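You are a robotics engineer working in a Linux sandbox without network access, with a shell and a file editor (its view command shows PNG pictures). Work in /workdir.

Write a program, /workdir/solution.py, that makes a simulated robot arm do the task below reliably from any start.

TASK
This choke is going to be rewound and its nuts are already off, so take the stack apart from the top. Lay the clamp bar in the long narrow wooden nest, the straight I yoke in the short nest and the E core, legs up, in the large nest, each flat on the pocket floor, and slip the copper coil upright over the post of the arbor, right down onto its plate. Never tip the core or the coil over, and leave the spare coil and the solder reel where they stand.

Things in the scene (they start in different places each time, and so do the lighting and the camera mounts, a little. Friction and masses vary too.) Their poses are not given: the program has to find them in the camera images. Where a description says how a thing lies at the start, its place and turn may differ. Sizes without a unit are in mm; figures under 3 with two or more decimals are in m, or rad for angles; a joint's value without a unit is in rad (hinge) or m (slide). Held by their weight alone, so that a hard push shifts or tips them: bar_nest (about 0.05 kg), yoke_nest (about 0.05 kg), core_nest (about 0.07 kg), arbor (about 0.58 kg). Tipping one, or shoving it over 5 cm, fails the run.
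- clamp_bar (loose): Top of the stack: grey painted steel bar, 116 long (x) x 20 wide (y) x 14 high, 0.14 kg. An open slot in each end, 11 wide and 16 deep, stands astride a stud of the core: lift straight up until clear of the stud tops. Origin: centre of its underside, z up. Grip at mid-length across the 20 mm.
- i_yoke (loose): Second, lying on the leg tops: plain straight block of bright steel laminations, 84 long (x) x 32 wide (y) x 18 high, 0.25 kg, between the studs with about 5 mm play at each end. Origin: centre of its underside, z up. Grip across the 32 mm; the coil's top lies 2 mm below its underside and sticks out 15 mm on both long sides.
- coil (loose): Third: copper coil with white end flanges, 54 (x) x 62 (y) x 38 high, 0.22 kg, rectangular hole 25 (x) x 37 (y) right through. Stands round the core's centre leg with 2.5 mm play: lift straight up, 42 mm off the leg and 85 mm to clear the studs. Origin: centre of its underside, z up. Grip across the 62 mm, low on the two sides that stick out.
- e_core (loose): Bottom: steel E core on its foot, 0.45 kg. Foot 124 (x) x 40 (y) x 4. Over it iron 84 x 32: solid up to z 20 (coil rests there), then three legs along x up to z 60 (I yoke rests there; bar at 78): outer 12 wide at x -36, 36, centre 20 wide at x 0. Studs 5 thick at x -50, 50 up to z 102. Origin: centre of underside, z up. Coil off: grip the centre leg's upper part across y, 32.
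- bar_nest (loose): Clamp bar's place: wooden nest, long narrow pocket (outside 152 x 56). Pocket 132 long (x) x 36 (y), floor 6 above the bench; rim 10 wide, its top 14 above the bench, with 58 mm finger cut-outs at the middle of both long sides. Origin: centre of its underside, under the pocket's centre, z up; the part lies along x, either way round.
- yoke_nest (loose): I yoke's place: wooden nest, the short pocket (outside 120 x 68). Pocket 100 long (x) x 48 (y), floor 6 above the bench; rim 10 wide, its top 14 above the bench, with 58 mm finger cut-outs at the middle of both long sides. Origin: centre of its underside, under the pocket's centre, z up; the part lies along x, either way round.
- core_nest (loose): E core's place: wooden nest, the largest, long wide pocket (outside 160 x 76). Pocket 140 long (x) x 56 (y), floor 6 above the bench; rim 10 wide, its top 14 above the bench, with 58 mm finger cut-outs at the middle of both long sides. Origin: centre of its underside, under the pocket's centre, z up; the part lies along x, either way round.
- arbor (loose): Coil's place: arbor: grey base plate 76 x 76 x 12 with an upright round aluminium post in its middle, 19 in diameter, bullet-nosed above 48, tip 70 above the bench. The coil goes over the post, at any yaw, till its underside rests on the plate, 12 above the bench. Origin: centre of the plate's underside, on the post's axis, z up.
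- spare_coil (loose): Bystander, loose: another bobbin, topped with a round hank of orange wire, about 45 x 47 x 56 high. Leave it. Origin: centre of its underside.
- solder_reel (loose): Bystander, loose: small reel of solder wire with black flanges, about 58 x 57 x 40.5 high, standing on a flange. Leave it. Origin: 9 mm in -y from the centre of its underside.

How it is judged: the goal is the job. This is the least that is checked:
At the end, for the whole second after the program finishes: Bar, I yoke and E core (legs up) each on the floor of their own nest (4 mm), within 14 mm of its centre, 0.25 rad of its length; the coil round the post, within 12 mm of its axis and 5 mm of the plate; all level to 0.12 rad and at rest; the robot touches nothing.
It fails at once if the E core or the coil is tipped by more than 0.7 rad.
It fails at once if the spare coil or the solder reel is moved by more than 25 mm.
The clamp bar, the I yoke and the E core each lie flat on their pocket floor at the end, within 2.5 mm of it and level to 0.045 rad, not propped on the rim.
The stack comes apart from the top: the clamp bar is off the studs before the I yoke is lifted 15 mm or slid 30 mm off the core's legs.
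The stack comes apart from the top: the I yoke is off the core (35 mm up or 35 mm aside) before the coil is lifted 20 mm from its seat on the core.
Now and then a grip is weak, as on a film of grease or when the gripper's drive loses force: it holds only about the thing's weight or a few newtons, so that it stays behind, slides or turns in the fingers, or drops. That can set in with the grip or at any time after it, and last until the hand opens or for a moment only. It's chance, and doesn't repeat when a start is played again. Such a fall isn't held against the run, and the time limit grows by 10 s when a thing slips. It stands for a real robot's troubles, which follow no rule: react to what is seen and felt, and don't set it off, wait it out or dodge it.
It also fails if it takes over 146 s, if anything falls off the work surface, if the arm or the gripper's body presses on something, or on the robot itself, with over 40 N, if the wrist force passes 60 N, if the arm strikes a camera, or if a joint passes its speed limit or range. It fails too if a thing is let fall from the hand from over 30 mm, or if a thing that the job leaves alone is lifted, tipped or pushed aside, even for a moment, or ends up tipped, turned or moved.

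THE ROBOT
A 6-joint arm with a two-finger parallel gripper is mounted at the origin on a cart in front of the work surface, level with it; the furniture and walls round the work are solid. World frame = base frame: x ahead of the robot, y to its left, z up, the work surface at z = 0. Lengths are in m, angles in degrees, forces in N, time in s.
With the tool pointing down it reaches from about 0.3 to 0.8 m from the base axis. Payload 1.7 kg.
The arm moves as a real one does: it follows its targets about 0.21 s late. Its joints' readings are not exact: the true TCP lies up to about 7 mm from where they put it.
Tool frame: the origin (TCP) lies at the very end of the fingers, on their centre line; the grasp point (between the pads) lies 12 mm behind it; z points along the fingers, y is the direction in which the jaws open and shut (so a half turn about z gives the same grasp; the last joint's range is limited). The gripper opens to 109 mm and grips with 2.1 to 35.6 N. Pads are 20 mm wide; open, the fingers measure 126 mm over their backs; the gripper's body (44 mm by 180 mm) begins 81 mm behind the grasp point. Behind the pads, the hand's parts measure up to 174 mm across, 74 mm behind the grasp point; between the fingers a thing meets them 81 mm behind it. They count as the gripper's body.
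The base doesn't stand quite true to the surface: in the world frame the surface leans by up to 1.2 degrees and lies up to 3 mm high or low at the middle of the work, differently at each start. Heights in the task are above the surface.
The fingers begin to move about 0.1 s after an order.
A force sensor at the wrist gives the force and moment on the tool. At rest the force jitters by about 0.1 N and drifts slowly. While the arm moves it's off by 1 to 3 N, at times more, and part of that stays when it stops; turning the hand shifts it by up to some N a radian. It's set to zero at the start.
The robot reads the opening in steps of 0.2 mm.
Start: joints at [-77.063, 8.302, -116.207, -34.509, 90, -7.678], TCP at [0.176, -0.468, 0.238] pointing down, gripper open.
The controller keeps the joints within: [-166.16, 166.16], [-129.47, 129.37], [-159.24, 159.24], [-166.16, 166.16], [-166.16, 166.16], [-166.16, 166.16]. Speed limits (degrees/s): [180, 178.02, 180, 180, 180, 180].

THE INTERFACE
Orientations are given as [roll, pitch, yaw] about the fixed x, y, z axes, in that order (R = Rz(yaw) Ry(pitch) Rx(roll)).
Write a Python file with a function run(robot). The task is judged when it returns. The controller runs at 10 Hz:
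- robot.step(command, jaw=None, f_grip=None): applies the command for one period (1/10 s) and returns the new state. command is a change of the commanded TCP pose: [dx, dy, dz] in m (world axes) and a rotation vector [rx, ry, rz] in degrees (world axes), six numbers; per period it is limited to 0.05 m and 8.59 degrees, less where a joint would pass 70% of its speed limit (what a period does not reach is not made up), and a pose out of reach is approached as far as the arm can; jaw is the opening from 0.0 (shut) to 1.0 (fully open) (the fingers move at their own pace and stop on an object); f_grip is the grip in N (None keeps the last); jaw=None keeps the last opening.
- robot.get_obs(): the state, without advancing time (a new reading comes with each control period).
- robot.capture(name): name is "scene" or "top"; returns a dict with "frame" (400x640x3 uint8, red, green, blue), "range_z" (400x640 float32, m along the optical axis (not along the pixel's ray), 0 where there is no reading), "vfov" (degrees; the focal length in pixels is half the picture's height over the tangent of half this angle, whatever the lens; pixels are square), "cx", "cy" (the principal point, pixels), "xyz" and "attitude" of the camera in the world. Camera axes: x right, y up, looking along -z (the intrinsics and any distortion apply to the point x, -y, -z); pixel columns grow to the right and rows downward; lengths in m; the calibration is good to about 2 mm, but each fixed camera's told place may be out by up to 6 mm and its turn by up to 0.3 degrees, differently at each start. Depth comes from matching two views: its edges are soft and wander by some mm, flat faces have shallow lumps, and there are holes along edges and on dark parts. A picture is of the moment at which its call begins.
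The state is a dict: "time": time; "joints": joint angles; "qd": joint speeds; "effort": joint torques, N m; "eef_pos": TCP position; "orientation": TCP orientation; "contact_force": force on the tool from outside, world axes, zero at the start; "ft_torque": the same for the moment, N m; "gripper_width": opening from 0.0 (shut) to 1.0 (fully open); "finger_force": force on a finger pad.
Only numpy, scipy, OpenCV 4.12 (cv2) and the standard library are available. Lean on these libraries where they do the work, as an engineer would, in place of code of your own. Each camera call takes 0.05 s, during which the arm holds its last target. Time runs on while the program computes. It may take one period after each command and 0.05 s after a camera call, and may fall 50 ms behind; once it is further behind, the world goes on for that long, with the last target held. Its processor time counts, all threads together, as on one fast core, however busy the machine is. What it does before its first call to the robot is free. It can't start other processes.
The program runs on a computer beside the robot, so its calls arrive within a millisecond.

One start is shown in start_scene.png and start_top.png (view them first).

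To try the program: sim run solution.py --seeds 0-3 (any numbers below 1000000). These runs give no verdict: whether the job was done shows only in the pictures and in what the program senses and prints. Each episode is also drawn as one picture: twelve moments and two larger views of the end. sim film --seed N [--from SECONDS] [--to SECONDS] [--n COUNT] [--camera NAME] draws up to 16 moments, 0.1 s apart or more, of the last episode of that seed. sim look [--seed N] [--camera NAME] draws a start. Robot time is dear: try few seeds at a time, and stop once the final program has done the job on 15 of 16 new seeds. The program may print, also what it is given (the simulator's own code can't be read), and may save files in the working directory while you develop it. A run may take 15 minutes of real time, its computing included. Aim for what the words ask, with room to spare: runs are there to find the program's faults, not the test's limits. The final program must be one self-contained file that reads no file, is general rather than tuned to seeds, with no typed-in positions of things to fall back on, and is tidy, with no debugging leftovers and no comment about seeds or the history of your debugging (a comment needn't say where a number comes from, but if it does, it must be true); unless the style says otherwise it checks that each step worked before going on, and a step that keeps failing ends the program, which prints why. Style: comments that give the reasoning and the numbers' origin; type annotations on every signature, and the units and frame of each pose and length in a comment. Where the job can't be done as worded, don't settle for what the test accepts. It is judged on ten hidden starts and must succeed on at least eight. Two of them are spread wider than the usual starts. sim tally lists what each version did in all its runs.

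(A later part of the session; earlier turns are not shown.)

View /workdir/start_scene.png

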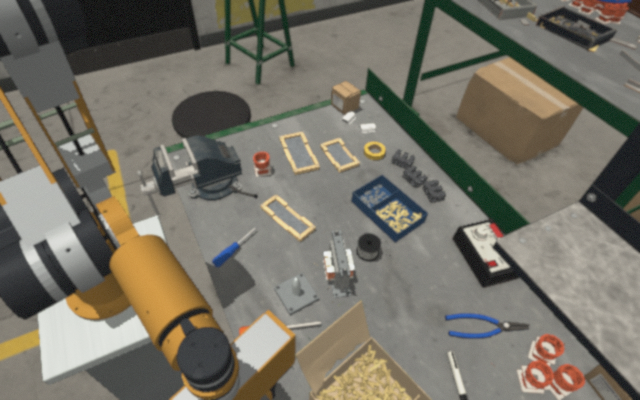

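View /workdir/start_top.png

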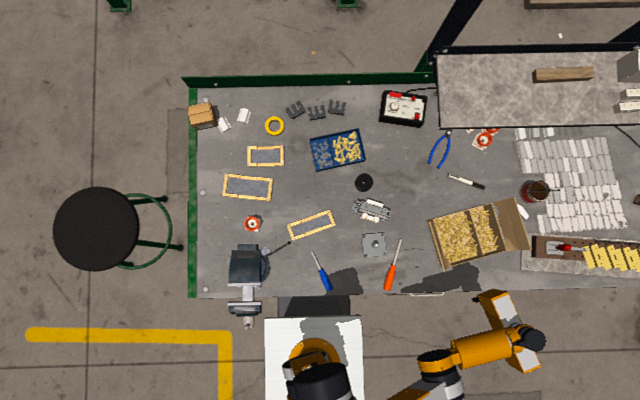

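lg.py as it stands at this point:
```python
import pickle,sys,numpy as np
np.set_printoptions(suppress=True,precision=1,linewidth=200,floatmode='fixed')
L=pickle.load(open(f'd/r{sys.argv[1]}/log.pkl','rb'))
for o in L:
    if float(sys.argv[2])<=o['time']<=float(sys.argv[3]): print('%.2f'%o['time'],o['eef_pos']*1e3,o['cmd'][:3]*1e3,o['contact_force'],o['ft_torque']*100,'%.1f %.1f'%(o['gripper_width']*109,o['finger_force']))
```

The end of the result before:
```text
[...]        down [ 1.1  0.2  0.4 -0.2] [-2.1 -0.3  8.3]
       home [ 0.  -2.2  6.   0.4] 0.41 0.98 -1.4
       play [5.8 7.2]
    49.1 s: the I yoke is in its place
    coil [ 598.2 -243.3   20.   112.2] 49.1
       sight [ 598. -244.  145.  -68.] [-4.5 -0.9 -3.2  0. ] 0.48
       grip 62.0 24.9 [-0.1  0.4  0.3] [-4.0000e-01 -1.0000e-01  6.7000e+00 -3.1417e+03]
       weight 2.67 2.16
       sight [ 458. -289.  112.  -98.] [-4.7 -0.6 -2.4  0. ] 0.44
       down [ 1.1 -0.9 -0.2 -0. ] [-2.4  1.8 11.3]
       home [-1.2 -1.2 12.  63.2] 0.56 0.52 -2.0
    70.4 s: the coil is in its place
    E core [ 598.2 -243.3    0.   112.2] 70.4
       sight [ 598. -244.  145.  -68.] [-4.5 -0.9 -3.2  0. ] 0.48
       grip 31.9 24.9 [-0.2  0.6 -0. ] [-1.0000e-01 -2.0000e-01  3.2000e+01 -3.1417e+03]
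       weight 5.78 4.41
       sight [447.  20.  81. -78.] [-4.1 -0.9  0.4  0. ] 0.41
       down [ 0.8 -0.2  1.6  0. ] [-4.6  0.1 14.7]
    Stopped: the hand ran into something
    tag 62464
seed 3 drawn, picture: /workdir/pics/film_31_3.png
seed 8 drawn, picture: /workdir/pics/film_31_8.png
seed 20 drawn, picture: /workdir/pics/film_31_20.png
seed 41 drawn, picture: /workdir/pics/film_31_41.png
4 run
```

```bash
cd /workdir; python3 lg.py 58600 25 29; echo; python3 lg.py 62464 86 90; sim film --seed 8 --from 25 --to 26.7 --n 4; sim film --seed 3 --from 25 --to 28 --n 4; sim film --seed 41 --from 85.5 --to 89 --n 4
```

View /workdir/pics/film_31_41.png

View /workdir/pics/film_31_3.png

```text
25.02 [ 392.1 -243.4   13.5] [ 0.0  0.0 -2.5] [0.3 0.2 0.1] [0.0 0.8 0.0] 84.0 0.0
25.12 [ 392.2 -243.5   11.1] [ 0.0  0.0 -2.5] [ 0.0  0.1 -0.5] [0.7 0.1 0.4] 84.0 0.0
25.23 [ 392.2 -243.5    8.6] [ 0.0  0.0 -2.5] [ 0.4 -0.1 -0.4] [ 0.3 -0.0  0.5] 84.0 0.0
25.32 [ 392.3 -243.5    6.2] [ 0.0  0.0 -2.5] [ 0.1 -0.2  0.2] [ 0.6  0.5 -0.0] 84.0 0.0
25.43 [ 392.3 -243.5    3.7] [0.0 0.0 0.0] [-0.1 -0.1  0.0] [-0.1  1.4  0.1] 84.0 0.0
25.52 [ 392.2 -243.3    1.9] [0.0 0.0 0.0] [ 0.2 -0.3 -0.3] [0.3 1.7 0.1] 84.0 0.0
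25.62 [ 392.3 -243.4    1.4] [0.0 0.0 0.0] [ 0.1 -0.3 -0.1] [ 1.3  2.0 -0.6] 84.0 0.0
25.73 [ 392.5 -243.5    1.5] [0.0 0.0 0.0] [-0.0 -0.2 -0.2] [-0.9  0.0  0.4] 84.0 0.0
25.82 [ 392.5 -243.6    1.5] [0.0 0.0 0.0] [ 0.1 -0.2 -0.1] [ 1.0  1.9 -1.1] 84.0 0.0
25.93 [ 392.5 -243.5    1.4] [0.0 0.0 0.0] [ 0.2 -0.2 -0.1] [ 0.3  1.4 -0.2] 84.0 0.0
26.02 [ 392.4 -243.5    1.3] [0.0 0.0 0.0] [ 0.2 -0.2 -0.3] [ 0.0  0.5 -0.4] 74.2 0.0
26.12 [ 392.4 -243.5    1.3] [0.0 0.0 0.0] [ 0.0 -0.0  0.6] [ 4.4  0.3 -0.6] 68.1 10.0
26.23 [ 392.4 -243.5    1.3] [0.0 0.0 0.0] [ 0.2 -0.1  0.4] [ 3.9  0.6 -0.8] 68.1 10.0
26.32 [ 392.4 -243.5    1.3] [0.8 0.0 0.0] [0.1 0.1 0.6] [ 5.5  0.9 -0.4] 68.1 10.0
26.43 [ 392.8 -243.7    1.4] [2.1 0.0 0.0] [ 0.1 -0.4 -0.6] [ 1.5  3.3 -0.1] 68.1 10.0
26.52 [ 394.5 -244.1    2.1] [3.0 0.1 0.1] [-0.3 -0.2 -1.0] [3.6 1.2 0.3] 68.1 10.0
26.62 [ 396.8 -244.2    2.2] [3.5 0.1 0.1] [-0.0 -0.3 -0.9] [1.8 1.8 0.1] 68.1 10.0
26.73 [ 399.1 -243.7    1.5] [3.7 0.1 0.1] [-0.4 -0.2  0.3] [ 5.8 13.8 -0.2] 68.1 10.0
26.82 [ 402.3 -243.9    1.5] [3.5 0.1 0.1] [-2.3  0.2  8.3] [15.0 73.0 -3.1] 68.1 10.0
26.93 [ 405.6 -244.0    1.6] [-6.8 -0.8  2.0] [-2.3  0.5  9.5] [14.1 78.8 -4.1] 68.1 10.0

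86.03 [451.8  21.9  44.4] [ 0.0 -0.0 -0.8] [-0.5 -0.3 -5.3] [ 1.5 -0.2 -1.4] 31.9 24.9
86.13 [451.8  21.9  43.6] [ 0.0 -0.0 -0.8] [-0.1 -0.6 -5.0] [ 0.8 -1.1 -0.4] 31.9 24.9
86.23 [451.8  21.9  42.8] [ 0.0 -0.0 -0.8] [-0.1 -0.8 -5.2] [ 0.7 -0.7 -0.5] 31.9 24.9
86.33 [452.0  21.9  42.2] [ 0.0 -0.0 -0.8] [-3.0 -0.7  2.5] [ 8.1 80.2  0.9] 31.9 24.9
86.43 [452.5  21.8  42.2] [-0.0  0.0  1.8] [-4.9  0.0  9.3] [ 19.6 135.7  -3.1] 31.9 24.8
86.53 [452.6  21.8  42.2] [0.0 0.0 0.0] [-4.6  0.1  8.8] [ 18.7 132.2  -2.7] 31.9 24.8
86.63 [452.6  21.8  42.2] [0.0 0.0 0.0] [-0.2 -0.5  0.0] [0.6 0.8 0.4] 41.7 0.0
86.73 [452.6  21.8  42.1] [0.0 0.0 0.0] [-0.1 -0.1  0.1] [0.3 2.2 0.7] 47.2 0.0
86.83 [452.6  21.8  42.1] [0.0 0.0 0.0] [-0.4 -0.2  0.0] [ 1.2  1.6 -0.2] 48.0 0.0
86.93 [452.0  21.9  41.6] [0.0 0.0 0.0] [-0.2 -0.3  0.1] [-0.3  0.3 -0.2] 48.0 0.0
87.03 [451.7  21.9  41.4] [-0.0  0.1  4.5] [-0.1 -0.6 -0.4] [ 0.0  0.4 -0.8] 48.0 0.0
87.13 [451.3  21.9  42.9] [-0.0  0.2 10.7] [-0.1 -0.6 -0.4] [ 0.4  0.8 -0.2] 48.0 0.0
87.23 [451.0  22.0  48.4] [-0.0  0.2 12.7] [ 0.0 -0.4 -0.0] [-1.0  1.6 -0.1] 48.0 0.0
87.33 [450.8  22.0  58.0] [-0.0  0.2 10.7] [ 0.0  0.0 -0.1] [-0.4  1.5 -1.1] 48.0 0.0
87.43 [450.2  22.0  68.7] [-0.0  0.1  4.5] [-0.6 -0.2 -0.0] [0.4 1.1 0.2] 48.0 0.0
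87.53 [449.7  22.1  77.5] [-1.1 -2.1 -0.2] [-0.7 -0.3 -0.3] [0.6 1.2 0.6] 48.0 0.0
87.63 [450.0  21.8  82.5] [-3.3 -6.0 -0.6] [-0.2 -0.1  0.2] [ 2.7 -1.1  0.5] 48.0 0.0
87.73 [450.4  18.9  84.3] [-5.1 -9.2 -3.4] [0.7 0.1 0.6] [ 3.1 -3.0  0.7] 48.0 0.0
87.83 [446.6  12.8  82.6] [ -6.2 -11.2  -7.5] [ 0.3  0.1 -0.3] [ 2.2  1.6 -0.4] 48.0 0.0
87.93 [442.7   3.7  80.8] [ -7.5 -13.7  -9.5] [-0.1 -0.2  0.3] [3.9 0.4 0.6] 48.0 0.0
88.03 [436.6  -7.6  74.1] [-10.1 -18.2  -4.1] [-0.6 -0.2  0.7] [ 2.6 -1.6 -0.2] 48.0 0.0
88.13 [432.5 -20.2  70.1] [-11.8 -21.1   0.3] [ 0.8  9.8 24.6] [192.3 -92.8  28.3] 48.0 12.6
88.23 [427.8 -36.5  69.9] [25.9 38.5 11.8] [ 2.2 11.5 37.8] [ 261.1 -177.7   40.3] 48.0 19.0
picture: /workdir/pics/part_3_8.png
picture: /workdir/pics/part_4_3.png
picture: /workdir/pics/part_5_41.png
```

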